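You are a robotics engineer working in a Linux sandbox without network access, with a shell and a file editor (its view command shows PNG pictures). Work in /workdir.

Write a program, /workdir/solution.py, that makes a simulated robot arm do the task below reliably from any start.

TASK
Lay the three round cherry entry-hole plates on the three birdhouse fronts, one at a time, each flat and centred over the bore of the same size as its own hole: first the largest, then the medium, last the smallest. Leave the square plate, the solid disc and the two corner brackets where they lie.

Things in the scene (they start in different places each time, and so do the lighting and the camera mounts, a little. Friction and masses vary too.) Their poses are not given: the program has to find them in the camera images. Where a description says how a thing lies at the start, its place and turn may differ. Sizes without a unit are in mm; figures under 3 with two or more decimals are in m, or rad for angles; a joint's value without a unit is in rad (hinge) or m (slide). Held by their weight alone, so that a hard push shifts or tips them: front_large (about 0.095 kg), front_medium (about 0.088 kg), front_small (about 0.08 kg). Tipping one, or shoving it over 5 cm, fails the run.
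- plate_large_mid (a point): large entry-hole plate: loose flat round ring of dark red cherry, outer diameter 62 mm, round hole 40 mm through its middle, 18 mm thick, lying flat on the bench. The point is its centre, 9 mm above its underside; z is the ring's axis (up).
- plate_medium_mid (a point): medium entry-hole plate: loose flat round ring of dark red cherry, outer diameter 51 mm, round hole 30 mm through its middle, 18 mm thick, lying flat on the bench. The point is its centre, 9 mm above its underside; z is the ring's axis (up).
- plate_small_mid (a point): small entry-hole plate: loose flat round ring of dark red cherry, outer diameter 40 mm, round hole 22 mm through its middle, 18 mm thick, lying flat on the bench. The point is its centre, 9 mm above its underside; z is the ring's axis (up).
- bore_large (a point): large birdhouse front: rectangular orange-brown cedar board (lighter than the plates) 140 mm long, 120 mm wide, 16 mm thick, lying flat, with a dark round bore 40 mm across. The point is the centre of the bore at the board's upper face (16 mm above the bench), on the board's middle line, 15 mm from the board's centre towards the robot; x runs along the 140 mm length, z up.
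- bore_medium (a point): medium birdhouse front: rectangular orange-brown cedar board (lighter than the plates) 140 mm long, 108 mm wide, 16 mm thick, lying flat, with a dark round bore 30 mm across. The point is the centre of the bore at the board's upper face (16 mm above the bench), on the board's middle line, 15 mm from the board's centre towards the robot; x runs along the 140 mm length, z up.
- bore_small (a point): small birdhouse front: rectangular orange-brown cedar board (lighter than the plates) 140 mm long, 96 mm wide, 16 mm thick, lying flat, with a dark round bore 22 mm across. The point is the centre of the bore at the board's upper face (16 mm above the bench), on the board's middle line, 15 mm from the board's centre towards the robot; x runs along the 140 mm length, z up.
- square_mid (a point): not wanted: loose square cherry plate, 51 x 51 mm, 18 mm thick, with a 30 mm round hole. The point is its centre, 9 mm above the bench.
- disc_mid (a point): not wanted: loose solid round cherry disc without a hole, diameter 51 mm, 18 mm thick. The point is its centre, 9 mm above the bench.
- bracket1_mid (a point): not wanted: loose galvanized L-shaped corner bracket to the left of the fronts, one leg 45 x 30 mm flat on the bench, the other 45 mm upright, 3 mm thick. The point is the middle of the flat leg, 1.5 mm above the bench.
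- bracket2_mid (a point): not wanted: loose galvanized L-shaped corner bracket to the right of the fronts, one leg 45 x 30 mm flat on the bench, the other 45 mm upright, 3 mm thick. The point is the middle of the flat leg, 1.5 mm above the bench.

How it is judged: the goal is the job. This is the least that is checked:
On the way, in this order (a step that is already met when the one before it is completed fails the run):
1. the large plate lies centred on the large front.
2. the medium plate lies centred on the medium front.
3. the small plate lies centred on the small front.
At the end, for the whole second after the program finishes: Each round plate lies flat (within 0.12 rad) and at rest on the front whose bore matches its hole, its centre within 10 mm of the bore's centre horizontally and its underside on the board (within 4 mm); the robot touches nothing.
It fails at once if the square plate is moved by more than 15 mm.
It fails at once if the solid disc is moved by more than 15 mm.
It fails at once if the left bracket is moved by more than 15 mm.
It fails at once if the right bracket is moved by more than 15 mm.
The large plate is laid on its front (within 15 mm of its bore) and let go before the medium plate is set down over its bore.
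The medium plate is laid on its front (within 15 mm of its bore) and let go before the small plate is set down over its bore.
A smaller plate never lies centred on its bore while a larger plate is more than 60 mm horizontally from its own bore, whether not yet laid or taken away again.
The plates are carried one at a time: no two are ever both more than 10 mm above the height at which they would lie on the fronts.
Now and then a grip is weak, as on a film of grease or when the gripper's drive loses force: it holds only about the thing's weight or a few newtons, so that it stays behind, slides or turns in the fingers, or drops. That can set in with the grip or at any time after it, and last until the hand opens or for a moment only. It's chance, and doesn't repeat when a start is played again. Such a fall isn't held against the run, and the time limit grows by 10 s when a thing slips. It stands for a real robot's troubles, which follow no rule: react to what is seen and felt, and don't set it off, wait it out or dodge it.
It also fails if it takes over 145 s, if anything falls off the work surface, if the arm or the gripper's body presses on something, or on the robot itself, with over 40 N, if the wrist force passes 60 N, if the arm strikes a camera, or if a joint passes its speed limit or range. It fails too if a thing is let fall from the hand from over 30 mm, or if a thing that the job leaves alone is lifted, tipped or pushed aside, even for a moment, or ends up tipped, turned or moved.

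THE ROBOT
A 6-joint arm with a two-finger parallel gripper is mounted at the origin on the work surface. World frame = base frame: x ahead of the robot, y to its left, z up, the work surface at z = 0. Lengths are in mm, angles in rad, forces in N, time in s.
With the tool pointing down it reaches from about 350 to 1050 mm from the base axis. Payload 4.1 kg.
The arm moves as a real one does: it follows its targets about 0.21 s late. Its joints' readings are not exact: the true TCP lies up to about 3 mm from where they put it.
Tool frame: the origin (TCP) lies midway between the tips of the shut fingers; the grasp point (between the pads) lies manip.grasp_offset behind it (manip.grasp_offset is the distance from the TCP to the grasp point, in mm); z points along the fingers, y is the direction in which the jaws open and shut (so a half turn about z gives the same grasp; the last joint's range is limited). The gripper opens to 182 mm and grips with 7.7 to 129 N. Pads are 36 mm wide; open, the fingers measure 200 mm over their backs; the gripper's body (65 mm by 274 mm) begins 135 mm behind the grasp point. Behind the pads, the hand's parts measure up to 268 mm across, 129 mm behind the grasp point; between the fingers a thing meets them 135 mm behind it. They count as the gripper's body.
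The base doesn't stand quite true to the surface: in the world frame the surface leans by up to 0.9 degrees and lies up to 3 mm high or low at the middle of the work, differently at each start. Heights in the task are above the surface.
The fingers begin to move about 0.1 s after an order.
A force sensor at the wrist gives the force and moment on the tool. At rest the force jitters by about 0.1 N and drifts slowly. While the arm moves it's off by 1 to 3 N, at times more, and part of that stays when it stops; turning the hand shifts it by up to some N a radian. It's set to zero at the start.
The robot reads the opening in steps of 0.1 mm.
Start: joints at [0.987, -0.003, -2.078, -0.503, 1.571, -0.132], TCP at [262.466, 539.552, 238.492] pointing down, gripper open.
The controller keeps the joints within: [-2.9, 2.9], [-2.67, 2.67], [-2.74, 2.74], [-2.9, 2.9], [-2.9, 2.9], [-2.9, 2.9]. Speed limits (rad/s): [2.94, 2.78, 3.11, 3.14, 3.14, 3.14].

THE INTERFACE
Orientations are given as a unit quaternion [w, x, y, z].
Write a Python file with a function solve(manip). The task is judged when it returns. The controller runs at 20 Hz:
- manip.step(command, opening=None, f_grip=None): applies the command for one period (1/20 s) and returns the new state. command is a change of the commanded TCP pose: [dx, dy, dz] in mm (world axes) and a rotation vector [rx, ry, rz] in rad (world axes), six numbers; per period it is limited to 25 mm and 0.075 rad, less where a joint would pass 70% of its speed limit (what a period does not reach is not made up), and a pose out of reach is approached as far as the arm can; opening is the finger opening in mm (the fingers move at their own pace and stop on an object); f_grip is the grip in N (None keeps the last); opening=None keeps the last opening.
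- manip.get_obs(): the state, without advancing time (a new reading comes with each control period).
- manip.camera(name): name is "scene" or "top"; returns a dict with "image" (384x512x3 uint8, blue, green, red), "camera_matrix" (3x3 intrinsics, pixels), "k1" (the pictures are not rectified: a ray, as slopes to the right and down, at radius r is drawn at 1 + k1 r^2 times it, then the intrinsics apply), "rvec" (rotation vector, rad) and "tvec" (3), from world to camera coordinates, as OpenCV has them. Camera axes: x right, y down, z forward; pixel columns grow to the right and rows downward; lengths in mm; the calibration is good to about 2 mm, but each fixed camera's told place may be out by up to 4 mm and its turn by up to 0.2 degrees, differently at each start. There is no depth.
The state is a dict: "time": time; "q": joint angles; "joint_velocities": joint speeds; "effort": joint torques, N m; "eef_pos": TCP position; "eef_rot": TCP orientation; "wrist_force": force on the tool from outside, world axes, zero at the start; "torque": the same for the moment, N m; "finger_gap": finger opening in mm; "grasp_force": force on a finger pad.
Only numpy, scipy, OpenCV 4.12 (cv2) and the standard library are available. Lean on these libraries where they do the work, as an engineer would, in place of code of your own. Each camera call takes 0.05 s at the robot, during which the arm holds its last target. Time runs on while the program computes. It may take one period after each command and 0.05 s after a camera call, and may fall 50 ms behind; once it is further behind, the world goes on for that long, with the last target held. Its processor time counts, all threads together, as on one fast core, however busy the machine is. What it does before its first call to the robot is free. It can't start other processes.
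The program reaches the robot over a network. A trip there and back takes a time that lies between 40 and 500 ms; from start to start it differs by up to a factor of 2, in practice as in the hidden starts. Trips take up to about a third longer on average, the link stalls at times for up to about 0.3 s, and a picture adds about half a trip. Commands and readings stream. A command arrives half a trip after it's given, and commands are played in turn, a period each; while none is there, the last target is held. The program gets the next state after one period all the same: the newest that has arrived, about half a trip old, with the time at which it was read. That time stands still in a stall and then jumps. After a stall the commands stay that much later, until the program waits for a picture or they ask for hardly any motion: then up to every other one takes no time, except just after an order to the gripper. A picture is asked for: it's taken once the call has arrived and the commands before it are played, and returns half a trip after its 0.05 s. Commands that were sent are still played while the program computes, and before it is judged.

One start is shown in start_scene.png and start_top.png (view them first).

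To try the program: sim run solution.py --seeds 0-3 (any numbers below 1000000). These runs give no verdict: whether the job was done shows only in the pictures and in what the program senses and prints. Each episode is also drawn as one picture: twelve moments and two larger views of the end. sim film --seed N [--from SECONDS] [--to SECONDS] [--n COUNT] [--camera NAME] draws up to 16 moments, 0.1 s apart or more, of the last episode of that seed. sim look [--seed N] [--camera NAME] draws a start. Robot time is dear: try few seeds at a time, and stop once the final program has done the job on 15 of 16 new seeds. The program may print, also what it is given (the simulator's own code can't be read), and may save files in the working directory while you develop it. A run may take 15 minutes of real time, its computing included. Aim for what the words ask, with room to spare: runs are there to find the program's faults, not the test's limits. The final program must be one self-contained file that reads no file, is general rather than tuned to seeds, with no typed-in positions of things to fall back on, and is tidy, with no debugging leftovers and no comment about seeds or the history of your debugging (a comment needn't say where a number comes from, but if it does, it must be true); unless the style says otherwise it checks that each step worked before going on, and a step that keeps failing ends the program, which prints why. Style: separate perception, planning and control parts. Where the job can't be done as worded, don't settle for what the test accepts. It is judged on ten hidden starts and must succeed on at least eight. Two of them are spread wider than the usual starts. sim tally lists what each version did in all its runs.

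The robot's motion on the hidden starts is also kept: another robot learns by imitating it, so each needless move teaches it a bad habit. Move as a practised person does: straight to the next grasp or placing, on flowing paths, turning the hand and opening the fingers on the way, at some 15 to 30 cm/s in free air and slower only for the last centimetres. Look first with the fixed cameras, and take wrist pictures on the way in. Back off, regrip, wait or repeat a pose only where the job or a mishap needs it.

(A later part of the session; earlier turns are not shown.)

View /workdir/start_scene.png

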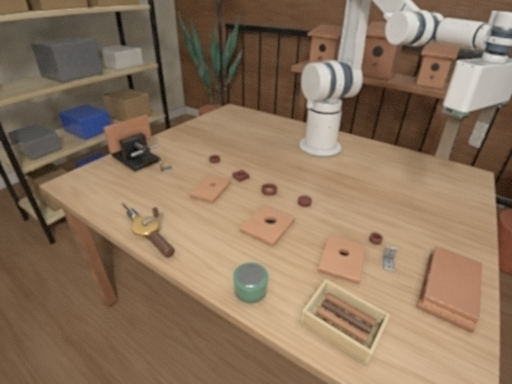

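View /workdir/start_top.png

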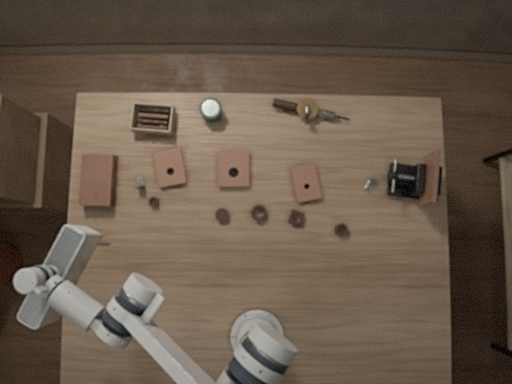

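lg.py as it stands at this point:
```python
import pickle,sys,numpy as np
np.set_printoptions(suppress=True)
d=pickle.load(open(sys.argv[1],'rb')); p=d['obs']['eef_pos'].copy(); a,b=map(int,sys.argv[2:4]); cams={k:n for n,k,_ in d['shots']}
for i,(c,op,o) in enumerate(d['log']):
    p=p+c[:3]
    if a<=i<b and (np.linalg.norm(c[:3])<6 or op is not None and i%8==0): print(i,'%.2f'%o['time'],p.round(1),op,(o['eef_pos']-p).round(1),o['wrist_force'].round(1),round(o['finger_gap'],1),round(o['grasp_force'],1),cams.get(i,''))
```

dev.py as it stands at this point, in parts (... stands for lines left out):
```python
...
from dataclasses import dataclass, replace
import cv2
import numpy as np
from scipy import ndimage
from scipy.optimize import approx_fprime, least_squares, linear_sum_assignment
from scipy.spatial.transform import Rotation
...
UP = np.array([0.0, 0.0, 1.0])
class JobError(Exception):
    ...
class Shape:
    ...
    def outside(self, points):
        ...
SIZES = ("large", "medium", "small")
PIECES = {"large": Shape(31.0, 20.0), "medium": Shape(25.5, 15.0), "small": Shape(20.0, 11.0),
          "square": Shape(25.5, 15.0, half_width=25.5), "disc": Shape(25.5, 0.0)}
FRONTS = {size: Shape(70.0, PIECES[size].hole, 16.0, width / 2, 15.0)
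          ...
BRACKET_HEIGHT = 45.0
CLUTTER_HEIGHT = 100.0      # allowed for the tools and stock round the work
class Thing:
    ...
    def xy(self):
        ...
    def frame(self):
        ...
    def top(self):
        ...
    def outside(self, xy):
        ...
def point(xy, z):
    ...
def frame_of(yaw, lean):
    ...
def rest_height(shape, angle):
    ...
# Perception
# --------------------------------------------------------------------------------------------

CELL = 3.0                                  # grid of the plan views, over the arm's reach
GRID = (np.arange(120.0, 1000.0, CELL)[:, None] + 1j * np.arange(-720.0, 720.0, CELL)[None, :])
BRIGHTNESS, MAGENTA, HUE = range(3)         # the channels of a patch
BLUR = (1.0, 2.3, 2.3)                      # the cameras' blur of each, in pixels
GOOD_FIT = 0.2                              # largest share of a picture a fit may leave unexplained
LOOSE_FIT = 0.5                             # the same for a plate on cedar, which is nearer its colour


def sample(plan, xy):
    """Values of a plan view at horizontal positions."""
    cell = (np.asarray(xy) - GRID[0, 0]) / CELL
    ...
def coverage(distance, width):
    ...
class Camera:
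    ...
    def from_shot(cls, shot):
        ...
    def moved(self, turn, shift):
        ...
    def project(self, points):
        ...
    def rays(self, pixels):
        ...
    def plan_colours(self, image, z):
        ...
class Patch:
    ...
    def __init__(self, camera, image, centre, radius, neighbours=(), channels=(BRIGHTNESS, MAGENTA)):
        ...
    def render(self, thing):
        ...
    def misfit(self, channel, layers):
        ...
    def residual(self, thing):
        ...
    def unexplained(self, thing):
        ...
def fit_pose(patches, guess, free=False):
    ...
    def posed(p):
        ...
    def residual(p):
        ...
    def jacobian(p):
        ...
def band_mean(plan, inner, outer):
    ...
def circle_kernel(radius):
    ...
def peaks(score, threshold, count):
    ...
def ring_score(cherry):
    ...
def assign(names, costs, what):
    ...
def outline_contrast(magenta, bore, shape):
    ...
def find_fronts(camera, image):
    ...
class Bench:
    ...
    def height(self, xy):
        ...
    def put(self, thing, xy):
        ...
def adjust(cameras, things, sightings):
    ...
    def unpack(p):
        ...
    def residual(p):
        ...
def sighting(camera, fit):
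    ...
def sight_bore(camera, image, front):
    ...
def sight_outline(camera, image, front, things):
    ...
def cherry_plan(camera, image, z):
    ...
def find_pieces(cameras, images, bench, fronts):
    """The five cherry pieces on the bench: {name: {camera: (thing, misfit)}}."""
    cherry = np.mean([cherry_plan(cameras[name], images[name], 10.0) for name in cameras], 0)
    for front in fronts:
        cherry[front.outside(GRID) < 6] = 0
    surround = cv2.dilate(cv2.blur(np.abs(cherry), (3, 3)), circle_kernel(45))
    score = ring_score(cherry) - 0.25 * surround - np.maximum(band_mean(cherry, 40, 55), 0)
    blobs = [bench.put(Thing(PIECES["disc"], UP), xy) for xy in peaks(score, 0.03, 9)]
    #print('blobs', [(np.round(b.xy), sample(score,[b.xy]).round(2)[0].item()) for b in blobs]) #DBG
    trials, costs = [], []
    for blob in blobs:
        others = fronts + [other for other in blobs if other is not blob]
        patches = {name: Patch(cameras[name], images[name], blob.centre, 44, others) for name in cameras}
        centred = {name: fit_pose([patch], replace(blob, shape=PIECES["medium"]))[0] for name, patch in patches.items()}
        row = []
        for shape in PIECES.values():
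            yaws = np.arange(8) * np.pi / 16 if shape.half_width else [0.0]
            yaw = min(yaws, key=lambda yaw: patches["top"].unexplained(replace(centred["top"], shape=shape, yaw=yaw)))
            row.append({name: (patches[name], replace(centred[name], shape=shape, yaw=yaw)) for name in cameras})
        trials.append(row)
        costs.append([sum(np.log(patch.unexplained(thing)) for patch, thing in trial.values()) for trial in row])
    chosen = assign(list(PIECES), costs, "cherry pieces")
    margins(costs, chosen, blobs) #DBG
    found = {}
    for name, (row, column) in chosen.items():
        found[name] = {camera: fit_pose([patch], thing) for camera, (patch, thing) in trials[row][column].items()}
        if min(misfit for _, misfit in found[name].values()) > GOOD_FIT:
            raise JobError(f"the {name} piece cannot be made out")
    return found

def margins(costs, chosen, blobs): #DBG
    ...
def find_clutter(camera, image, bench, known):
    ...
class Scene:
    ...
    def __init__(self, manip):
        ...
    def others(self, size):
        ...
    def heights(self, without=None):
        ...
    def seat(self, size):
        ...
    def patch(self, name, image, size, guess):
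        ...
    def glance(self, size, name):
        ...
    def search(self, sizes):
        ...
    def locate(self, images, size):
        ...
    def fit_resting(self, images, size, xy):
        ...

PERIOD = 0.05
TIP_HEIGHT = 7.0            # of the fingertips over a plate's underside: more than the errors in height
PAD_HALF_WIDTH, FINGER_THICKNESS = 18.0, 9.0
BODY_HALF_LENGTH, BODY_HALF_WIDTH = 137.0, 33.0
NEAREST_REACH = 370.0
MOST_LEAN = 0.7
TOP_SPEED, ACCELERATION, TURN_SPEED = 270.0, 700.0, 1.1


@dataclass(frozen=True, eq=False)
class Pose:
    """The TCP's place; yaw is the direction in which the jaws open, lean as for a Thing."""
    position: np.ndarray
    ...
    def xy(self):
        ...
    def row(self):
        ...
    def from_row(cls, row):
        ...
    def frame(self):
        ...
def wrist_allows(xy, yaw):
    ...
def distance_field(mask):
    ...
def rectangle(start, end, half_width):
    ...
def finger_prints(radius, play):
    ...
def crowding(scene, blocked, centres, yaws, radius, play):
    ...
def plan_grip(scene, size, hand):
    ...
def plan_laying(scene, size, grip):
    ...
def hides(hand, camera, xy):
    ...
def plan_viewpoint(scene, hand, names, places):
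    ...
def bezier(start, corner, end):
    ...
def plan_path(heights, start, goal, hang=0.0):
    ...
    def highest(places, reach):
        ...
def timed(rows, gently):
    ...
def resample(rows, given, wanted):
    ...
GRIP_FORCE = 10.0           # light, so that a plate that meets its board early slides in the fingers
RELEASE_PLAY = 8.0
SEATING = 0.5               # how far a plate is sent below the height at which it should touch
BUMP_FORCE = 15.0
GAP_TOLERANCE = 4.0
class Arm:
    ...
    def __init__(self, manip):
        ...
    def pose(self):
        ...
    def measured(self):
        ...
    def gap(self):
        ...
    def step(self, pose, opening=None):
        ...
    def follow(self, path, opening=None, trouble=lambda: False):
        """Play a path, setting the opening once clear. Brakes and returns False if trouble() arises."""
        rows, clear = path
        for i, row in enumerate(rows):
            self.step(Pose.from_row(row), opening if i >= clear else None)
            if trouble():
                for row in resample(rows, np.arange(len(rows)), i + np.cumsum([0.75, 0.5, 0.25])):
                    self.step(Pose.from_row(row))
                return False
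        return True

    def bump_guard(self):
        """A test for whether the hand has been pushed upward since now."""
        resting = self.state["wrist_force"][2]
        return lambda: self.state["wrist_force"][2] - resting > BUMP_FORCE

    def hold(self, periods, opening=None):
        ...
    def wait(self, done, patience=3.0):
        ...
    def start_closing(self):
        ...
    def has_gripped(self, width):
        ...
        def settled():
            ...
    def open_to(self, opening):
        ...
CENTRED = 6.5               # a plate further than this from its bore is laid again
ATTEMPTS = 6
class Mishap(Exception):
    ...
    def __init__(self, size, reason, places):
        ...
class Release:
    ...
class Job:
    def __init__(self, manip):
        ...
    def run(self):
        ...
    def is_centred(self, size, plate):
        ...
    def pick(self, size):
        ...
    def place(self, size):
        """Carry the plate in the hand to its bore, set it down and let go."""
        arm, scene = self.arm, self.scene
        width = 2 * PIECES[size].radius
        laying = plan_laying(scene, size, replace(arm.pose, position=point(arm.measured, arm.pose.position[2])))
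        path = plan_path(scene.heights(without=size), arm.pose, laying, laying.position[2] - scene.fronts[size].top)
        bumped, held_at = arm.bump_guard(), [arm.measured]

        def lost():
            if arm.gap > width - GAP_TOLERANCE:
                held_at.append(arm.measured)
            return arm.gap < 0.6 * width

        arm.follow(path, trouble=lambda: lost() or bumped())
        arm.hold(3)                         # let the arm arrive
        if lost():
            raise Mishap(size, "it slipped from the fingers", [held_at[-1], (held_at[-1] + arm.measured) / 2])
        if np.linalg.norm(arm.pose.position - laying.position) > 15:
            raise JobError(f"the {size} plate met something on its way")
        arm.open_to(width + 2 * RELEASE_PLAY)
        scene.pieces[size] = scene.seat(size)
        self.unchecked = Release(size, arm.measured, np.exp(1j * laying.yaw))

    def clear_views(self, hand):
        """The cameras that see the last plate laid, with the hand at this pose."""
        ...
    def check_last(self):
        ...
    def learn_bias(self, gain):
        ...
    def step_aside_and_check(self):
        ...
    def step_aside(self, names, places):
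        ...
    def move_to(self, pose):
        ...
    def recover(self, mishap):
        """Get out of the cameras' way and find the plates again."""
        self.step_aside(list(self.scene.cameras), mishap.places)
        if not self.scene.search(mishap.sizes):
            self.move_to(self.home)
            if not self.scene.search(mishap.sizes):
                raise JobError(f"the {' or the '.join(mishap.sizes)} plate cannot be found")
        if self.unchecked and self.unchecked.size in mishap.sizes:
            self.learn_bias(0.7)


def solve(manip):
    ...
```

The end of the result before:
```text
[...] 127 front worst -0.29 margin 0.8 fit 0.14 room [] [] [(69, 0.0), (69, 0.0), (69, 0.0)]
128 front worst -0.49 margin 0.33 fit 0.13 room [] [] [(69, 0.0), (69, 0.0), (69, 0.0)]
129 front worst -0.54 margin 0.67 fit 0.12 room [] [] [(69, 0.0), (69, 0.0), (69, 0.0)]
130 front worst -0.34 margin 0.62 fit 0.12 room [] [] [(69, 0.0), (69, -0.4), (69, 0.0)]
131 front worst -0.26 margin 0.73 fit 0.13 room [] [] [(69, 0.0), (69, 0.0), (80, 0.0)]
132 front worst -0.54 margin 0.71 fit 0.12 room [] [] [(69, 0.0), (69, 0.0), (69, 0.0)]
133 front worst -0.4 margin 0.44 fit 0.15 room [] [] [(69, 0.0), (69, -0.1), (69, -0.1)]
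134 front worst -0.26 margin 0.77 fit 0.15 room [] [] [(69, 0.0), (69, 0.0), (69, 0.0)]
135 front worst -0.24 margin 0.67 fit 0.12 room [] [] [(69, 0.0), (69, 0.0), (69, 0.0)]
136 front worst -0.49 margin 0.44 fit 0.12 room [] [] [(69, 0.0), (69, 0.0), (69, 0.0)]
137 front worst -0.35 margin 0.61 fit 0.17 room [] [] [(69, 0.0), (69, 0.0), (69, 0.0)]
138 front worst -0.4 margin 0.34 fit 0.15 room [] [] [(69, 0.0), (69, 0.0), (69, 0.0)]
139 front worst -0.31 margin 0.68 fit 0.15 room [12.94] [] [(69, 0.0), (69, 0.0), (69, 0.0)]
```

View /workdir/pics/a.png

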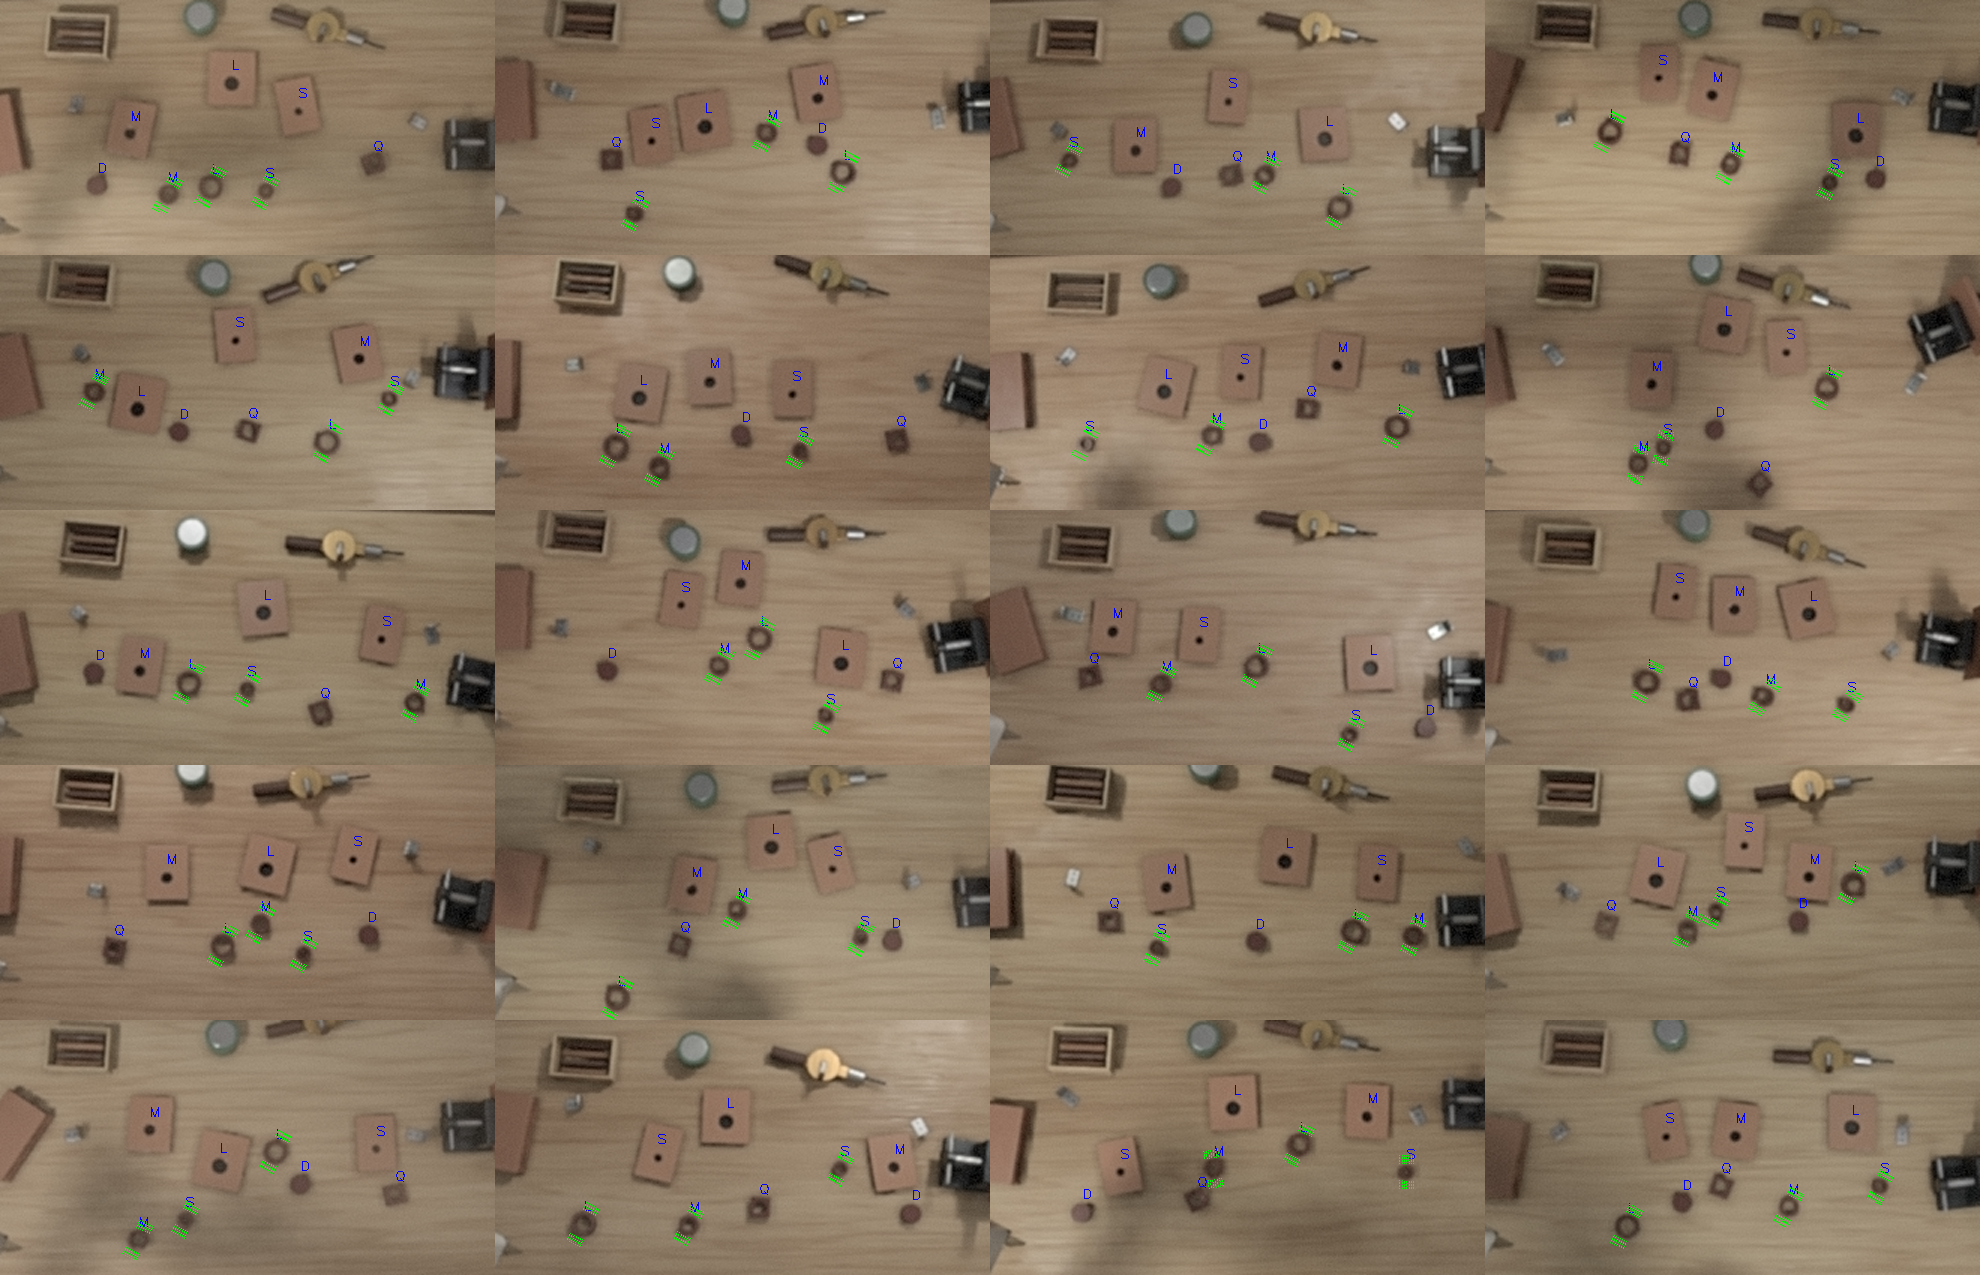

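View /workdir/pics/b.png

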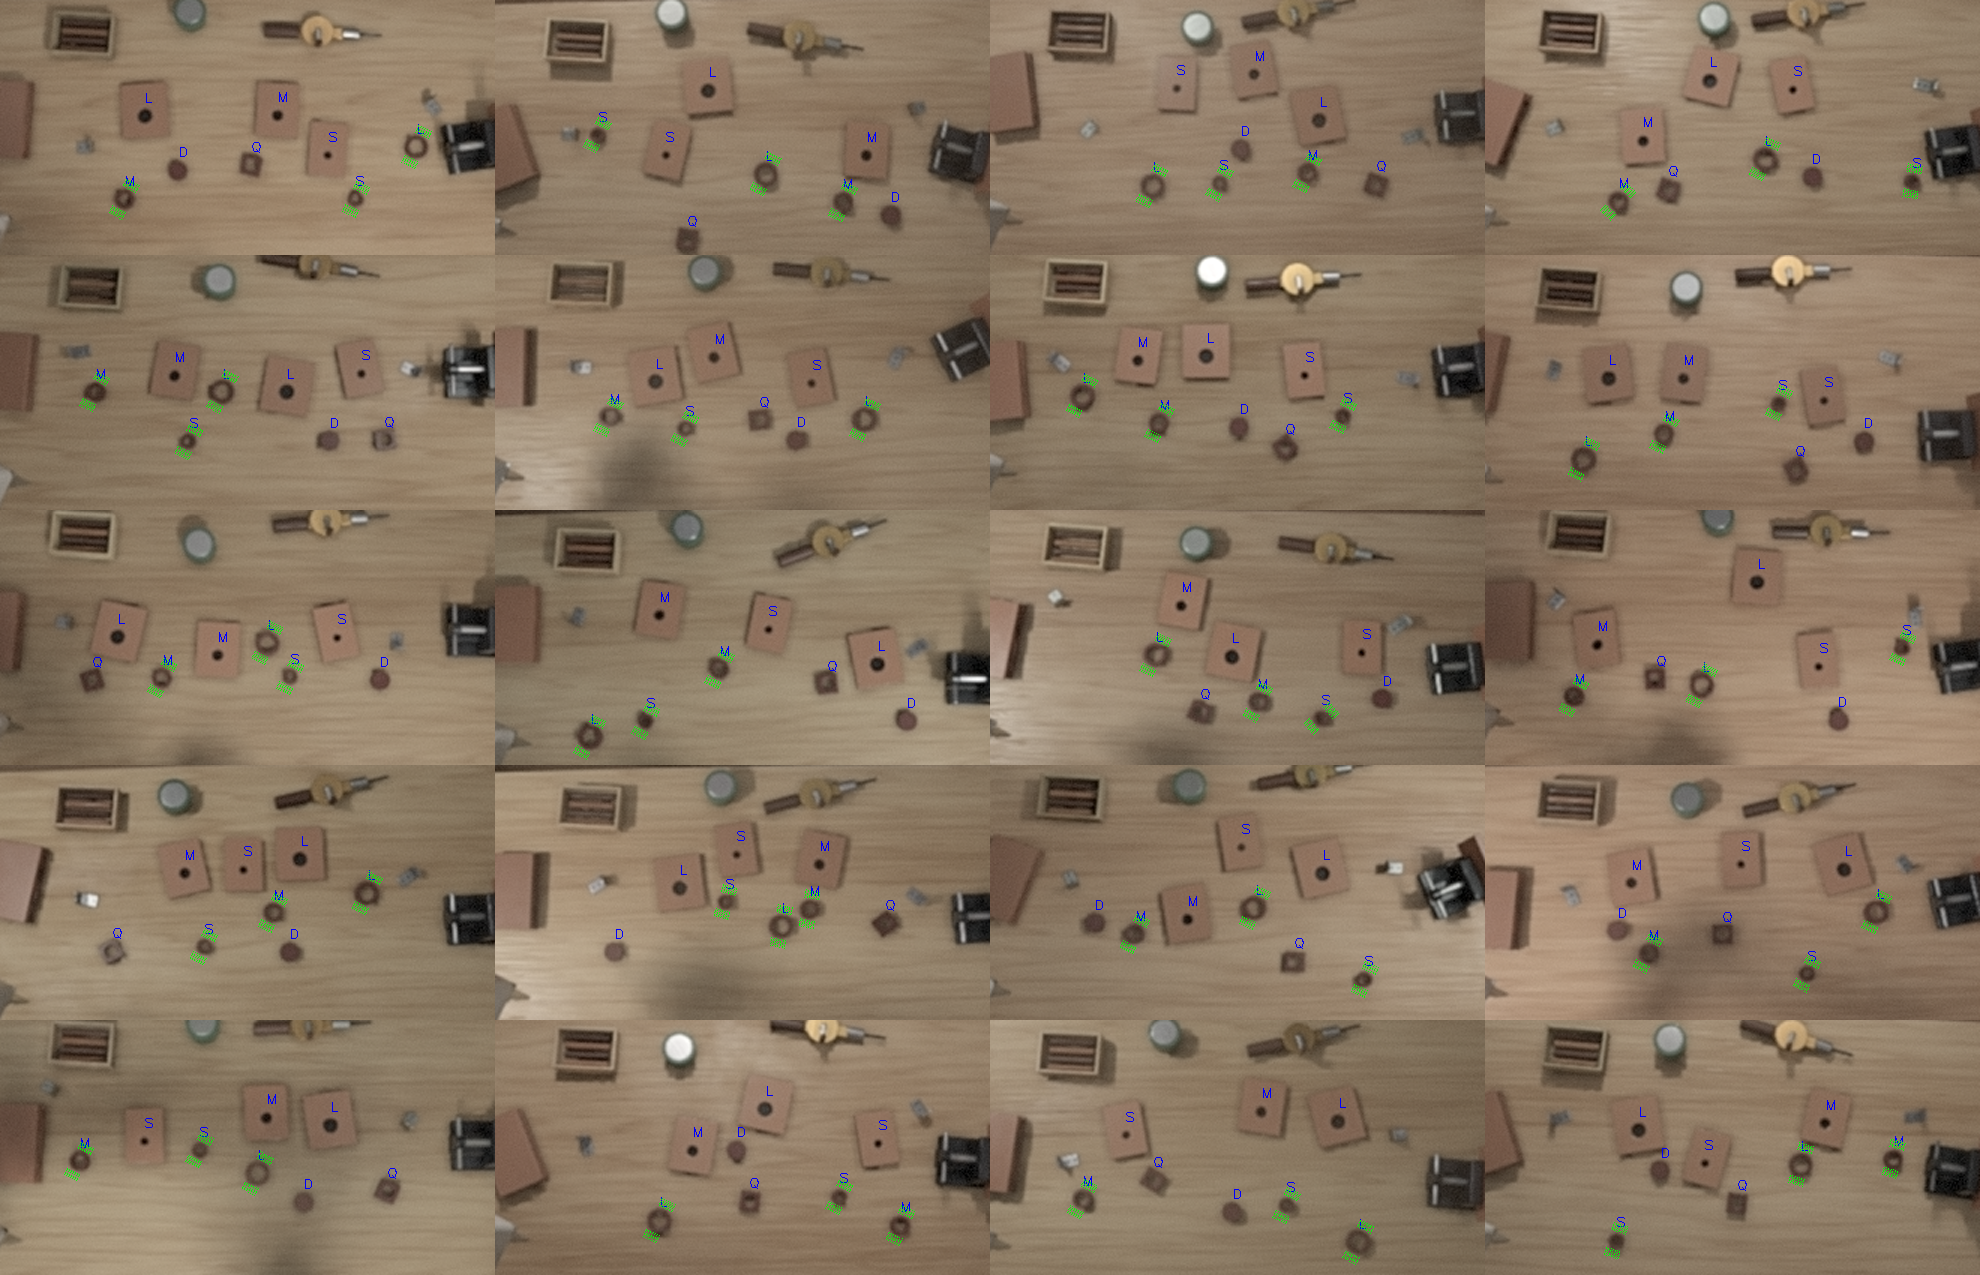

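```bash
cd /workdir; python3 - <<'E'
s=open('dev.py').read()
def rep(a,b):
    global s
    assert s.count(a)==1,(a,s.count(a)); s=s.replace(a,b)
rep('''setting the opening once clear. Brakes and returns False if trouble() arises."""''','''setting the opening once clear. If trouble() arises, pull up and return False."""''')
rep('''                for row in resample(rows, np.arange(len(rows)), i + np.cumsum([0.75, 0.5, 0.25])):
                    self.step(Pose.from_row(row))
''','''                braking = resample(rows, np.arange(len(rows)), i + np.cumsum([0.75, 0.5, 0.25]))
                rise = np.clip(self.state["eef_pos"][2] + 10 - row[2], 5, 45)
                braking[:, 2] = row[2] + rise * np.array([0.4, 0.8, 1.0])
                for pose in map(Pose.from_row, braking):
                    self.step(pose)
''')
rep('''    def bump_guard(self):''','''    def resync(self):
        """At rest, take the target from the readings if the arm could not follow all that was sent."""
        self.state = self.manip.get_obs()
        if np.linalg.norm(self.state["eef_pos"] - self.sent.position) > 6:
            self.sent = replace(self.sent, position=np.array(self.state["eef_pos"], float))

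    def bump_guard(self):''')
rep('''        path = plan_path(scene.heights(without=size), arm.pose, laying, laying.position[2] - scene.fronts[size].top)
''','''        hang = laying.position[2] - scene.fronts[size].top
        rows, clear = plan_path(scene.heights(without=size), arm.pose, laying, hang)
        rows = np.vstack([rows] + [laying.row] * 3)         # let the arm arrive
''')
rep('''        arm.follow(path, trouble=lambda: lost() or bumped())
        arm.hold(3)                         # let the arm arrive
        if lost():
            raise Mishap(size, "it slipped from the fingers", [held_at[-1], (held_at[-1] + arm.measured) / 2])
        if np.linalg.norm(arm.pose.position - laying.position) > 15:
            raise JobError(f"the {size} plate met something on its way")
''','''        def blocked():
            return bumped() and abs(arm.measured - laying.xy) > 20

        if not arm.follow((rows, clear), trouble=lambda: lost() or blocked()):
            if not lost():
                raise JobError(f"the {size} plate met something on its way")
            raise Mishap(size, "it slipped from the fingers", [held_at[-1], arm.measured])
''')
rep('''        if self.unchecked and self.unchecked.size in mishap.sizes:''','''        self.arm.resync()
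        if self.unchecked and self.unchecked.size in mishap.sizes:''')
rep("270.0, 700.0, 1.1","270.0, 700.0, 0.9"); rep("GOOD_FIT = 0.2 ","GOOD_FIT = 0.25"); rep("peaks(score, 0.03, 9)","peaks(score, 0.03, 11)")
rep("    return found\n\ndef margins","    return found\ndef margins")
open('dev.py','w').write(s)
E
grep -v '#DBG' dev.py > solution.py; awk 'length>120{print FILENAME":"FNR}' solution.py; cat solution.py | sed -n '1,520p'; python3 lg.py logs/1799220179_6279.pkl 272 300
```

```text
"""Lay three round entry-hole plates on the birdhouse fronts with the matching bores.

Perception fits the known shapes to the two fixed cameras' pictures, planning picks grips and
paths on a height map of the bench, and control streams the paths and watches grip and force.
Lengths are in mm, angles in rad. Where it is handy, a horizontal vector is a complex number.
"""
from dataclasses import dataclass, replace

import cv2
import numpy as np
from scipy import ndimage
from scipy.optimize import approx_fprime, least_squares, linear_sum_assignment
from scipy.spatial.transform import Rotation

cv2.setNumThreads(1)

UP = np.array([0.0, 0.0, 1.0])


class JobError(Exception):
    """The job cannot go on; the message says why."""


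@dataclass(frozen=True)
class Shape:
    """A flat piece with a round hole: round, or a rectangle if it has a half width."""
    radius: float               # half the length of a rectangle
    hole: float
    thickness: float = 18.0
    half_width: float = 0.0
    shift: float = 0.0          # from the hole's centre to the outline's, along the length

    def outside(self, points):
        """Signed distance from the outline, for points in the piece's own frame."""
        if not self.half_width:
            return np.abs(points) - self.radius
        return np.maximum(np.abs(points.real - self.shift) - self.radius,
                          np.abs(points.imag) - self.half_width)


SIZES = ("large", "medium", "small")
PIECES = {"large": Shape(31.0, 20.0), "medium": Shape(25.5, 15.0), "small": Shape(20.0, 11.0),
          "square": Shape(25.5, 15.0, half_width=25.5), "disc": Shape(25.5, 0.0)}
FRONTS = {size: Shape(70.0, PIECES[size].hole, 16.0, width / 2, 15.0)
          for size, width in zip(SIZES, (120.0, 108.0, 96.0))}
BRACKET_HEIGHT = 45.0
CLUTTER_HEIGHT = 100.0      # allowed for the tools and stock round the work


@dataclass(frozen=True, eq=False)
class Thing:
    """A shape with a pose; the centre lies on the hole's axis at half the thickness."""
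    shape: Shape
    centre: np.ndarray
    yaw: float = 0.0
    lean: complex = 0j          # the direction in which its axis leans, times the angle

    @property
    def xy(self):
        return complex(*self.centre[:2])

    @property
    def frame(self):
        return frame_of(self.yaw, self.lean)

    @property
    def top(self):
        """Height of the upper face's centre, if the thing lies flat."""
        return self.centre[2] + self.shape.thickness / 2

    def outside(self, xy):
        return self.shape.outside((xy - self.xy) * np.exp(-1j * self.yaw))


def point(xy, z):
    return np.array([xy.real, xy.imag, z])


def frame_of(yaw, lean):
    return cv2.Rodrigues(point(1j * lean, 0.0))[0] @ cv2.Rodrigues(yaw * UP)[0]


def rest_height(shape, angle):
    """How high a round plate's centre is over its lowest point when it leans by this angle."""
    return shape.radius * abs(np.sin(angle)) + shape.thickness / 2 * abs(np.cos(angle))


# --------------------------------------------------------------------------------------------
# Perception
# --------------------------------------------------------------------------------------------

CELL = 3.0                                  # grid of the plan views, over the arm's reach
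GRID = (np.arange(120.0, 1000.0, CELL)[:, None] + 1j * np.arange(-720.0, 720.0, CELL)[None, :])
BRIGHTNESS, MAGENTA, HUE = range(3)         # the channels of a patch
BLUR = (1.0, 2.3, 2.3)                      # the cameras' blur of each, in pixels
GOOD_FIT = 0.25                             # largest share of a picture a fit may leave unexplained
LOOSE_FIT = 0.5                             # the same for a plate on cedar, which is nearer its colour


def sample(plan, xy):
    """Values of a plan view at horizontal positions."""
    cell = (np.asarray(xy) - GRID[0, 0]) / CELL
    return ndimage.map_coordinates(plan, [cell.real, cell.imag], order=1, mode="nearest")


def coverage(distance, width):
    return np.clip(0.5 - distance / width, 0.0, 1.0)


@dataclass(frozen=True, eq=False)
class Camera:
    matrix: np.ndarray
    distortion: np.ndarray
    rotation: np.ndarray        # world to camera
    origin: np.ndarray

    @classmethod
    def from_shot(cls, shot):
        rotation = cv2.Rodrigues(np.asarray(shot["rvec"], float))[0]
        return cls(np.asarray(shot["camera_matrix"], float), np.array([shot["k1"], 0.0, 0.0, 0.0]),
                   rotation, -rotation.T @ np.asarray(shot["tvec"], float))

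    def moved(self, turn, shift):
        return replace(self, rotation=self.rotation @ cv2.Rodrigues(turn)[0], origin=self.origin + shift)

    def project(self, points):
        local = (np.reshape(points, (-1, 3)) - self.origin) @ self.rotation.T
        return cv2.projectPoints(local, np.zeros(3), np.zeros(3), self.matrix, self.distortion)[0][:, 0]

    def rays(self, pixels):
        slopes = cv2.undistortPoints(pixels.astype(float)[:, None], self.matrix, self.distortion)[:, 0]
        return np.c_[slopes, np.ones(len(slopes))] @ self.rotation

    def plan_colours(self, image, z):
        """The picture laid on the grid at height z, as logarithmic (brightness, magenta, warmth).

        Magenta is nearly blind to shadows, grain and the light's colour: cherry has much of it,
        cedar some and the bench none. Grey metal has less warmth than any of the woods.
        """
        grid_to_ray = np.c_[[0, CELL, 0], [CELL, 0, 0], point(GRID[0, 0], z) - self.origin]
        maps = cv2.initUndistortRectifyMap(self.matrix, self.distortion,
                                           np.linalg.inv(self.rotation @ grid_to_ray), np.eye(3),
                                           GRID.shape[::-1], cv2.CV_32FC1)
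        plan = cv2.remap(image, *maps, cv2.INTER_LINEAR, borderMode=cv2.BORDER_REPLICATE)
        blue, green, red = cv2.split(np.log(cv2.GaussianBlur(plan.astype(np.float32), (3, 3), 0.7) + 10))
        return [c - np.median(c[::4, ::4]) for c in (green, red + blue - 2 * green, red - blue)]


class Patch:
    """The pixels round one place, and how well a thing at some pose explains them.

    The thing is drawn as layers (face, walls, shadow, ...), each of which may take any colour.
    Two channels are compared: brightness, which is sharp, and magenta, which shows no shadows.
    """

    def __init__(self, camera, image, centre, radius, neighbours=(), channels=(BRIGHTNESS, MAGENTA)):
        self.camera, self.channels = camera, channels
        corners = np.array([[i, j, k] for i in (-1, 1) for j in (-1, 1) for k in (-0.4, 0.4)])
        box = camera.project(centre + (radius + 4) * corners)
        size = np.array(image.shape[1::-1])
        low = np.clip(np.floor(box.min(0)).astype(int), 0, size - 8)
        high = np.clip(np.ceil(box.max(0)).astype(int) + 1, low + 8, size)
        rows, columns = np.mgrid[low[1]:high[1], low[0]:high[0]]
        self.size = rows.shape
        self.rays = camera.rays(np.c_[columns.ravel(), rows.ravel()])
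        self.edge = 1.5 * np.linalg.norm(centre - camera.origin) / camera.matrix[0, 0]

        area = Thing(Shape(radius, 0.0), centre)
        inside = self.render(area)[0] > 0.5
        self.mask = np.flatnonzero(inside | ~inside.any())
        colours = image[rows, columns].reshape(-1, 3).astype(float)
        blue, green, red = (colours[self.mask] / np.maximum(np.median(colours, 0), 1)).T
        self.values = ((red + green + blue) / 3, red + blue - 2 * green,
                       np.clip(np.log((red + 0.1) * (blue + 0.1) / (green + 0.1) ** 2), -0.13, 0.13))
        self.ramp = np.c_[np.ones(rows.size), (rows.ravel() - rows.mean()) / len(rows),
                          (columns.ravel() - columns.mean()) / len(rows)][self.mask]
        self.backdrop, self.screens = [], []
        for other in neighbours:
            if other.outside(area.xy) < radius + 25:
                body, face, floor, _ = self.render(other)
                self.backdrop += [body, floor]
                self.screens.append((other.top, face))
        self.scales = {channel: np.sqrt(len(channels)) * np.linalg.norm(
            self.misfit(channel, self.backdrop or [np.zeros(rows.size)])) + 1e-9 for channel in channels}

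    def render(self, thing):
        """Each pixel's share of the thing's body, of its near face and of the floor seen through
        its hole, and where the pixel's ray meets the plane of its far face."""
        shape, frame = thing.shape, thing.frame
        eye, rays = (self.camera.origin - thing.centre) @ frame, self.rays @ frame
        slope = (rays[:, 0] + 1j * rays[:, 1]) / np.copysign(np.abs(rays[:, 2]) + 1e-6, rays[:, 2])
        half = np.copysign(shape.thickness / 2, eye[2])
        near = complex(*eye[:2]) + slope * (half - eye[2])
        through = -2 * half * slope
        if shape.half_width:
            stops = np.linspace(0, 1, 4)[:, None]
        else:
            stops = np.clip(-(near * through.conj()).real / (np.abs(through) ** 2 + 1e-9), 0, 1)[None]
        body = coverage(shape.outside(near + stops * through).min(0), self.edge)
        face = coverage(shape.outside(near), self.edge)
        mouth = coverage(np.abs(near) - shape.hole, self.edge) * (shape.hole > 0)
        floor = np.minimum(mouth, coverage(np.abs(near + through) - shape.hole, self.edge))
        return body - floor, face - mouth, floor, near + through

    def misfit(self, channel, layers):
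        """What is left of a channel once each layer has been given its best colour."""
        stack = np.stack(layers, -1).reshape(*self.size, -1).astype(np.float32)
        stack = cv2.GaussianBlur(stack, (0, 0), BLUR[channel], borderType=cv2.BORDER_REPLICATE)
        basis = np.hstack([stack.reshape(-1, len(layers))[self.mask], self.ramp])
        values = self.values[channel]
        return values - basis @ np.linalg.solve(basis.T @ basis + 0.01 * np.eye(basis.shape[1]), basis.T @ values)

    def residual(self, thing):
        """The misfit of a thing, scaled so that its squares sum to the share left unexplained."""
        body, face, floor, foot = self.render(thing)
        for top, screen in self.screens:    # a neighbour's upper face hides what is no higher
            if not thing.lean and thing.top < top + 5:
                body, face, floor = (layer * (1 - screen) for layer in (body, face, floor))
        common = [face, body - face] + [layer * (1 - body) for layer in self.backdrop]
        if thing.shape.shift:               # a front shows its bore by brightness, its outline by hue
            layers = {BRIGHTNESS: [floor, body - face], HUE: common + [floor]}
        else:
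            shade = np.clip(1 - thing.shape.outside(foot) / 14, 0, 1) * (1 - body - floor)
            side = shade * foot / (np.abs(foot) + 1)
            layers = {BRIGHTNESS: common + [floor, shade, side.real, side.imag], MAGENTA: common}
        return np.concatenate([self.misfit(c, layers[c]) / self.scales[c] for c in self.channels])

    def unexplained(self, thing):
        return np.sum(self.residual(thing) ** 2)


def fit_pose(patches, guess, free=False):
    """The pose near the guess that best explains the patches, and the share left unexplained.

    The thing slides on its level; if free, it also rises and leans.
    """
    def posed(p):
        rise, lean = (p[2], complex(*p[3:]) / 25) if free else (0.0, 0j)
        return replace(guess, centre=guess.centre + [p[0], p[1], rise], lean=guess.lean + lean)

    def residual(p):
        thing = posed(p)
        return np.concatenate([patch.residual(thing) for patch in patches] + [0.003 * p])

    def jacobian(p):
        return approx_fprime(p, residual, 0.3)

    result = least_squares(residual, np.zeros(5 if free else 2), jacobian, ftol=0.02, x_scale=10.0, max_nfev=10)
    return posed(result.x), 2 * result.cost / len(patches)


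def band_mean(plan, inner, outer):
    """The mean over a ring-shaped band round every cell."""
    reach = int(outer / CELL) + 1
    distance = CELL * np.hypot(*np.mgrid[-reach:reach + 1, -reach:reach + 1])
    kernel = coverage(distance - outer, CELL) - (inner > 0) * coverage(distance - inner, CELL)
    return cv2.filter2D(plan, -1, (kernel / kernel.sum()).astype(np.float32))


def circle_kernel(radius):
    """Sixteen cells on a circle, for the least or greatest value all round every cell."""
    reach = round(radius / CELL)
    cells = np.round(reach * np.exp(1j * np.arange(16) * np.pi / 8))
    kernel = np.zeros((2 * reach + 1,) * 2, np.uint8)
    kernel[reach + cells.real.astype(int), reach + cells.imag.astype(int)] = 1
    return kernel


def peaks(score, threshold, count):
    found = (score >= cv2.dilate(score, np.ones((19, 19), np.uint8))) & (score > threshold)
    return GRID[found][np.argsort(-score[found])[:count]]


def ring_score(cherry):
    return np.max([band_mean(cherry, PIECES[size].hole, PIECES[size].radius) for size in SIZES], 0)


def assign(names, costs, what):
    """Give each name its own candidate (a row of costs), at the least total cost."""
    if len(costs) < len(names):
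        raise JobError(f"only {len(costs)} of the {len(names)} {what} can be seen")
    rows, columns = linear_sum_assignment(np.array(costs))
    return {names[column]: (row, column) for row, column in zip(rows, columns)}


def outline_contrast(magenta, bore, shape):
    """The best step in colour along a front's outline round this bore, and the yaw it is at."""
    along = np.linspace(-0.8, 0.8, 9)
    normals = np.repeat([1, -1, 1j, -1j], len(along))
    unit = normals * (1 + 1j * np.tile(along, 4))
    edge = shape.shift + unit.real * shape.radius + 1j * unit.imag * shape.half_width
    yaws = np.radians(np.arange(-90.0, 90.0, 1.5))
    turn = np.exp(1j * yaws)[:, None]
    step = sample(magenta, bore + (edge - 5 * normals) * turn) - sample(magenta, bore + (edge + 5 * normals) * turn)
    return step.mean(1).max(), yaws[step.mean(1).argmax()]


def find_fronts(camera, image):
    """The three fronts in the top picture: dark spots with cedar all round."""
    brightness, magenta, _ = camera.plan_colours(image, FRONTS["large"].thickness)
    around = circle_kernel(33)
    darkness = cv2.erode(brightness, around) - band_mean(brightness, 0, 10)
    darkness[cv2.erode(cv2.blur(magenta, (3, 3)), around) < 0.02] = 0
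    fits, costs = [], []
    for xy in peaks(darkness, 0.1, 5):
        centre = point(xy, FRONTS["large"].thickness / 2)
        patch = Patch(camera, image, centre, 34, channels=(BRIGHTNESS,))
        row = [fit_pose([patch], Thing(shape, centre)) for shape in FRONTS.values()]
        outlines = [outline_contrast(magenta, front.xy, front.shape) for front, _ in row]
        fits.append([replace(front, yaw=yaw) for (front, _), (_, yaw) in zip(row, outlines)])
        costs.append([misfit - 10 * step for (_, misfit), (step, _) in zip(row, outlines)])
    chosen = assign(SIZES, costs, "fronts")
    if any(costs[row][column] > 0 for row, column in chosen.values()):
        raise JobError("the three fronts cannot be made out")
    return {size: fits[row][column] for size, (row, column) in chosen.items()}


@dataclass(frozen=True)
class Bench:
    """The work surface: a plane that is nearly, but not quite, z = 0."""
    middle: float = 0.0         # how far ahead of the robot the work is
    level: float = 0.0
    slope: complex = 0j

    def height(self, xy):
        return self.level + ((xy - self.middle) * np.conj(self.slope)).real

    def put(self, thing, xy):
        return replace(thing, centre=point(xy, self.height(xy) + thing.shape.thickness / 2))


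def adjust(cameras, things, sightings):
    """Make the views agree, by correcting the cameras, the bench and the things' places.

    sightings[camera][i] is the pixel of thing i's centre, or NaN. Returns all three corrected.
    """
    places = np.array([thing.xy for thing in things])
    heights = np.array([thing.shape.thickness / 2 for thing in things])
    noise = np.array([[0.2 if thing.shape.shift else 0.5] for thing in things])  # bores are the sharper
    spread = np.r_[np.tile([np.radians(0.1)] * 3 + [2.2] * 3, len(cameras)), 1.7, 0.006, 0.006]

    def unpack(p):
        errors, shifts = p[:len(spread)] * spread, p[len(spread):]
        moved = {name: camera.moved(errors[6 * i:6 * i + 3], errors[6 * i + 3:6 * i + 6])
                 for i, (name, camera) in enumerate(cameras.items())}
        bench = Bench(places.real.mean(), errors[-3], complex(*errors[-2:]))
        return moved, bench, places + shifts[::2] + 1j * shifts[1::2]

    def residual(p):
        moved, bench, xy = unpack(p)
        centres = np.c_[xy.real, xy.imag, bench.height(xy) + heights]
        misses = np.nan_to_num([(moved[name].project(centres) - sightings[name]) / noise for name in cameras]).ravel()
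        return np.r_[misses / (1 + misses ** 2 / 4) ** 0.25, p[:len(spread)], p[len(spread):] / 100]

    result = least_squares(residual, np.zeros(len(spread) + 2 * len(things)), method="lm", ftol=0.01, x_scale=1.0)
    moved, bench, xy = unpack(result.x)
    return moved, bench, [bench.put(thing, place) for thing, place in zip(things, xy)]


def sighting(camera, fit):
    thing, misfit = fit
    return camera.project(thing.centre)[0] if misfit < GOOD_FIT else np.full(2, np.nan)


def sight_bore(camera, image, front):
    """The pixel of a front's bore, which the camera's errors may put 25 mm from where it should be."""
    offsets = CELL * (np.arange(-9, 10)[:, None] + 1j * np.arange(-9, 10)).ravel()
    near = front.xy + offsets[np.abs(offsets) < 27]
    spots = near[:, None] + 0.6 * front.shape.hole * np.r_[0, np.exp(1j * np.arange(6) * np.pi / 3)]
    pixels = camera.project(np.stack([spots.real, spots.imag, np.full(spots.shape, front.top)], -1))
    brightness = ndimage.map_coordinates(image[..., 1], pixels.T[::-1], float, order=1, mode="nearest")
    guess = replace(front, centre=point(near[brightness.reshape(spots.shape).mean(1).argmin()], front.centre[2]))
    patch = Patch(camera, image, point(guess.xy, front.top), front.shape.hole + 14, channels=(BRIGHTNESS,))
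    return sighting(camera, fit_pose([patch], guess))


def sight_outline(camera, image, front, things):
    """The pixel of a front's bore, going by the board's outline."""
    middle = front.centre + point(front.shape.shift * np.exp(1j * front.yaw), 0.0)
    patch = Patch(camera, image, middle, 100, [thing for thing in things if thing is not front], channels=(HUE,))
    return sighting(camera, fit_pose([patch], front))


def cherry_plan(camera, image, z):
    _, magenta, warmth = camera.plan_colours(image, z)
    return magenta + 0.2 * np.minimum(warmth, 0)


def find_pieces(cameras, images, bench, fronts):
    """The five cherry pieces on the bench: {name: {camera: (thing, misfit)}}."""
    cherry = np.mean([cherry_plan(cameras[name], images[name], 10.0) for name in cameras], 0)
    for front in fronts:
        cherry[front.outside(GRID) < 6] = 0
    surround = cv2.dilate(cv2.blur(np.abs(cherry), (3, 3)), circle_kernel(45))
    score = ring_score(cherry) - 0.25 * surround - np.maximum(band_mean(cherry, 40, 55), 0)
    blobs = [bench.put(Thing(PIECES["disc"], UP), xy) for xy in peaks(score, 0.03, 11)]
    trials, costs = [], []
    for blob in blobs:
        others = fronts + [other for other in blobs if other is not blob]
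        patches = {name: Patch(cameras[name], images[name], blob.centre, 44, others) for name in cameras}
        centred = {name: fit_pose([patch], replace(blob, shape=PIECES["medium"]))[0] for name, patch in patches.items()}
        row = []
        for shape in PIECES.values():
            yaws = np.arange(8) * np.pi / 16 if shape.half_width else [0.0]
            yaw = min(yaws, key=lambda yaw: patches["top"].unexplained(replace(centred["top"], shape=shape, yaw=yaw)))
            row.append({name: (patches[name], replace(centred[name], shape=shape, yaw=yaw)) for name in cameras})
        trials.append(row)
        costs.append([sum(np.log(patch.unexplained(thing)) for patch, thing in trial.values()) for trial in row])
    chosen = assign(list(PIECES), costs, "cherry pieces")
    found = {}
    for name, (row, column) in chosen.items():
        found[name] = {camera: fit_pose([patch], thing) for camera, (patch, thing) in trials[row][column].items()}
        if min(misfit for _, misfit in found[name].values()) > GOOD_FIT:
            raise JobError(f"the {name} piece cannot be made out")
    return found


def find_clutter(camera, image, bench, known):
    """Heights above the bench to allow for all that is neither bench nor a known thing.

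    The small patches are the brackets; the large ones are tools and stock, of unknown height.
    """
    brightness, magenta, warmth = camera.plan_colours(image, bench.level)
    grey = cv2.blur(warmth, (41, 41)) - warmth > 0.07
    other = (np.abs(magenta) > 0.05) | (grey & (warmth < -0.07)) | (warmth < -0.25) | (brightness < -1.0)
    for thing in known:
        other &= thing.outside(GRID) > 14
    other = cv2.morphologyEx(other.astype(np.uint8), cv2.MORPH_OPEN, np.ones((3, 3), np.uint8))
    _, labels, stats, _ = cv2.connectedComponentsWithStats(other)
    heights = np.where(stats[:, cv2.CC_STAT_AREA] * CELL ** 2 > 4500, CLUTTER_HEIGHT, BRACKET_HEIGHT)
    return (heights[labels] * other).astype(np.float32)


class Scene:
    """What is known of the bench, kept up to date from the fixed cameras."""

    def __init__(self, manip):
        self.manip = manip
        shots = {name: manip.camera(name) for name in ("top", "scene")}
        images = {name: shot["image"] for name, shot in shots.items()}
        told = {name: Camera.from_shot(shot) for name, shot in shots.items()}

        fronts = find_fronts(told["top"], images["top"])
        fronts = [fronts[size] for size in SIZES]
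        sightings = {name: [sight_bore(told[name], images[name], front) for front in fronts] for name in told}
        cameras, bench, fronts = adjust(told, fronts, sightings)
        pieces = find_pieces(cameras, images, bench, fronts)
        things = fronts + [fit["top"][0] for fit in pieces.values()]
        for name, camera in cameras.items():
            outlines = [sight_outline(camera, images[name], front, things) for front in fronts]
            both = np.ma.masked_invalid([sightings[name], outlines]).mean(0).filled(np.nan)
            sightings[name] = list(both) + [sighting(camera, fit[name]) for fit in pieces.values()]
        self.cameras, self.bench, things = adjust(told, things, sightings)
        self.fronts = dict(zip(SIZES, things))
        self.pieces = dict(zip(pieces, things[len(SIZES):]))
        self.clutter = find_clutter(self.cameras["top"], images["top"], self.bench, things)
        self.background = np.maximum(cherry_plan(self.cameras["top"], images["top"], 20.0), 0)
        for size in SIZES:
            self.background[self.pieces[size].outside(GRID) < 14] = 0

    def others(self, size):
        return list(self.fronts.values()) + [thing for name, thing in self.pieces.items() if name != size]

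    def heights(self, without=None):
        """A plan of how high the bench and all on it reach, leaving one plate out."""
        heights = self.bench.height(GRID) + self.clutter
        for thing in self.others(without):
            heights = np.where(thing.outside(GRID) < 0, np.maximum(heights, thing.top), heights)
        return heights

    def seat(self, size):
        """A plate as it is meant to lie."""
        front = self.fronts[size]
        return Thing(PIECES[size], point(front.xy, front.top + PIECES[size].thickness / 2))

    def patch(self, name, image, size, guess):
        return Patch(self.cameras[name], image, guess.centre, guess.shape.radius + 16, self.others(size))

    def glance(self, size, name):
        """A plate that was just laid, as one camera sees it, or None if it is not clearly there."""
        seat = self.seat(size)
        plate, misfit = fit_pose([self.patch(name, self.manip.camera(name)["image"], size, seat)], seat)
        return plate if misfit < LOOSE_FIT else None

    def search(self, sizes):
        """Find plates anew, wherever and however they lie. Returns whether all were found."""
        images = {name: self.manip.camera(name)["image"] for name in self.cameras}
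        found = [self.locate(images, size) for size in sizes]
        for size in SIZES:                  # a falling plate may have knocked another
            plate = self.pieces[size]
            if size not in sizes and any(abs(plate.xy - self.pieces[lost].xy) < 150 for lost in sizes):
                plate, misfit = fit_pose([self.patch(name, images[name], size, plate) for name in images], plate)
                if misfit < GOOD_FIT:
                    self.pieces[size] = plate
        return all(found)

    def locate(self, images, size):
        """Look for a plate where it last was, then wherever cherry has newly come to lie."""
        last = self.pieces[size].xy
        plate, misfit = self.fit_resting(images, size, last)
        if misfit > GOOD_FIT or abs(plate.xy - last) > 6:
            arrived = cherry_plan(self.cameras["top"], images["top"], 20.0) - self.background
            for name, thing in self.pieces.items():
                if name != size:
                    arrived[thing.outside(GRID) < 4] = 0
            fits = [self.fit_resting(images, size, xy) for xy in peaks(ring_score(arrived), 0.02, 3)]
            plate, misfit = min([(plate, misfit)] + fits, key=lambda fit: fit[1])
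        if misfit < LOOSE_FIT:
            self.pieces[size] = plate
        return misfit < LOOSE_FIT

    def fit_resting(self, images, size, xy):
        """The pose of a plate near xy: flat on some level, or else leaning or standing on its rim."""
        shape, ground = PIECES[size], self.bench.height(xy)
        levels = [ground] + [thing.top for thing in self.others(size) if thing.outside(xy) < 5]
        area = Thing(replace(shape, radius=shape.radius + 8), point(xy, (ground + max(levels)) / 2 + 14))
        patches = [self.patch(name, images[name], size, area) for name in images]
        flat = min((fit_pose(patches, Thing(shape, point(xy, level + shape.thickness / 2))) for level in levels),
                   key=lambda fit: fit[1])
        if flat[1] > 0.7:
272 15.93 [517.6 207.   61.3] 66.0 [ 65.8 108.1 -31. ] [ 0.   0.2 -1.3] 66.2 0.0 
280 16.36 [460.9 115.1  61.1] 66.0 [ 89.2 149.2   3.9] [-0.4  0.9  0.2] 66.0 0.0 
288 16.76 [421.5  51.3  33.2] 66.0 [ 73.6 120.3  32.6] [-0.5  0.5  0.8] 66.0 0.0 
289 16.81 [421.5  51.3  27.6] 66.0 [ 66.7 108.7  38.2] [-0.1  0.9 -0.3] 66.0 0.0 
290 16.86 [421.5  51.3  23. ] 66.0 [59.8 97.  42.7] [ 0.8 -0.3 -1.3] 66.0 0.0 
291 16.86 [421.5  51.3  19.3] 66.0 [59.8 97.  46.5] [ 0.8 -0.3 -1.3] 66.0 0.0 
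292 16.90 [421.5  51.3  16.2] 66.0 [54.1 87.3 49.4] [ 1.1 -0.4 -0.2] 66.0 0.0 
293 17.01 [421.5  51.3  13.7] 66.0 [39.7 62.1 51. ] [ 0.5 -0.4  1. ] 66.0 0.0 
294 17.05 [421.5  51.3  11.6] 66.0 [34.3 52.5 52.1] [-0.  -0.2 -0. ] 66.0 0.0 
295 17.11 [421.5  51.3   9.9] 66.0 [27.2 40.  51.6] [-0.5 -0.5  0.4] 66.0 0.0 
296 17.16 [421.5  51.3   8.5] 66.0 [21.8 30.3 50.3] [0.3 0.4 0.4] 66.0 0.0 
297 17.19 [421.5  51.3   7.6] 66.0 [18.8 24.8 49.3] [-0.7  0.3 -1.2] 66.0 0.0 
298 17.24 [421.5  51.3   7. ] 66.0 [15.7 17.9 46.8] [-0.5 -2.1 -0.4] 66.0 0.0 
299 17.31 [421.5  51.3   6.8] 66.0 [12.7 11.6 41.3] [ 0.2 -1.4 -0.4] 66.0 0.0
```

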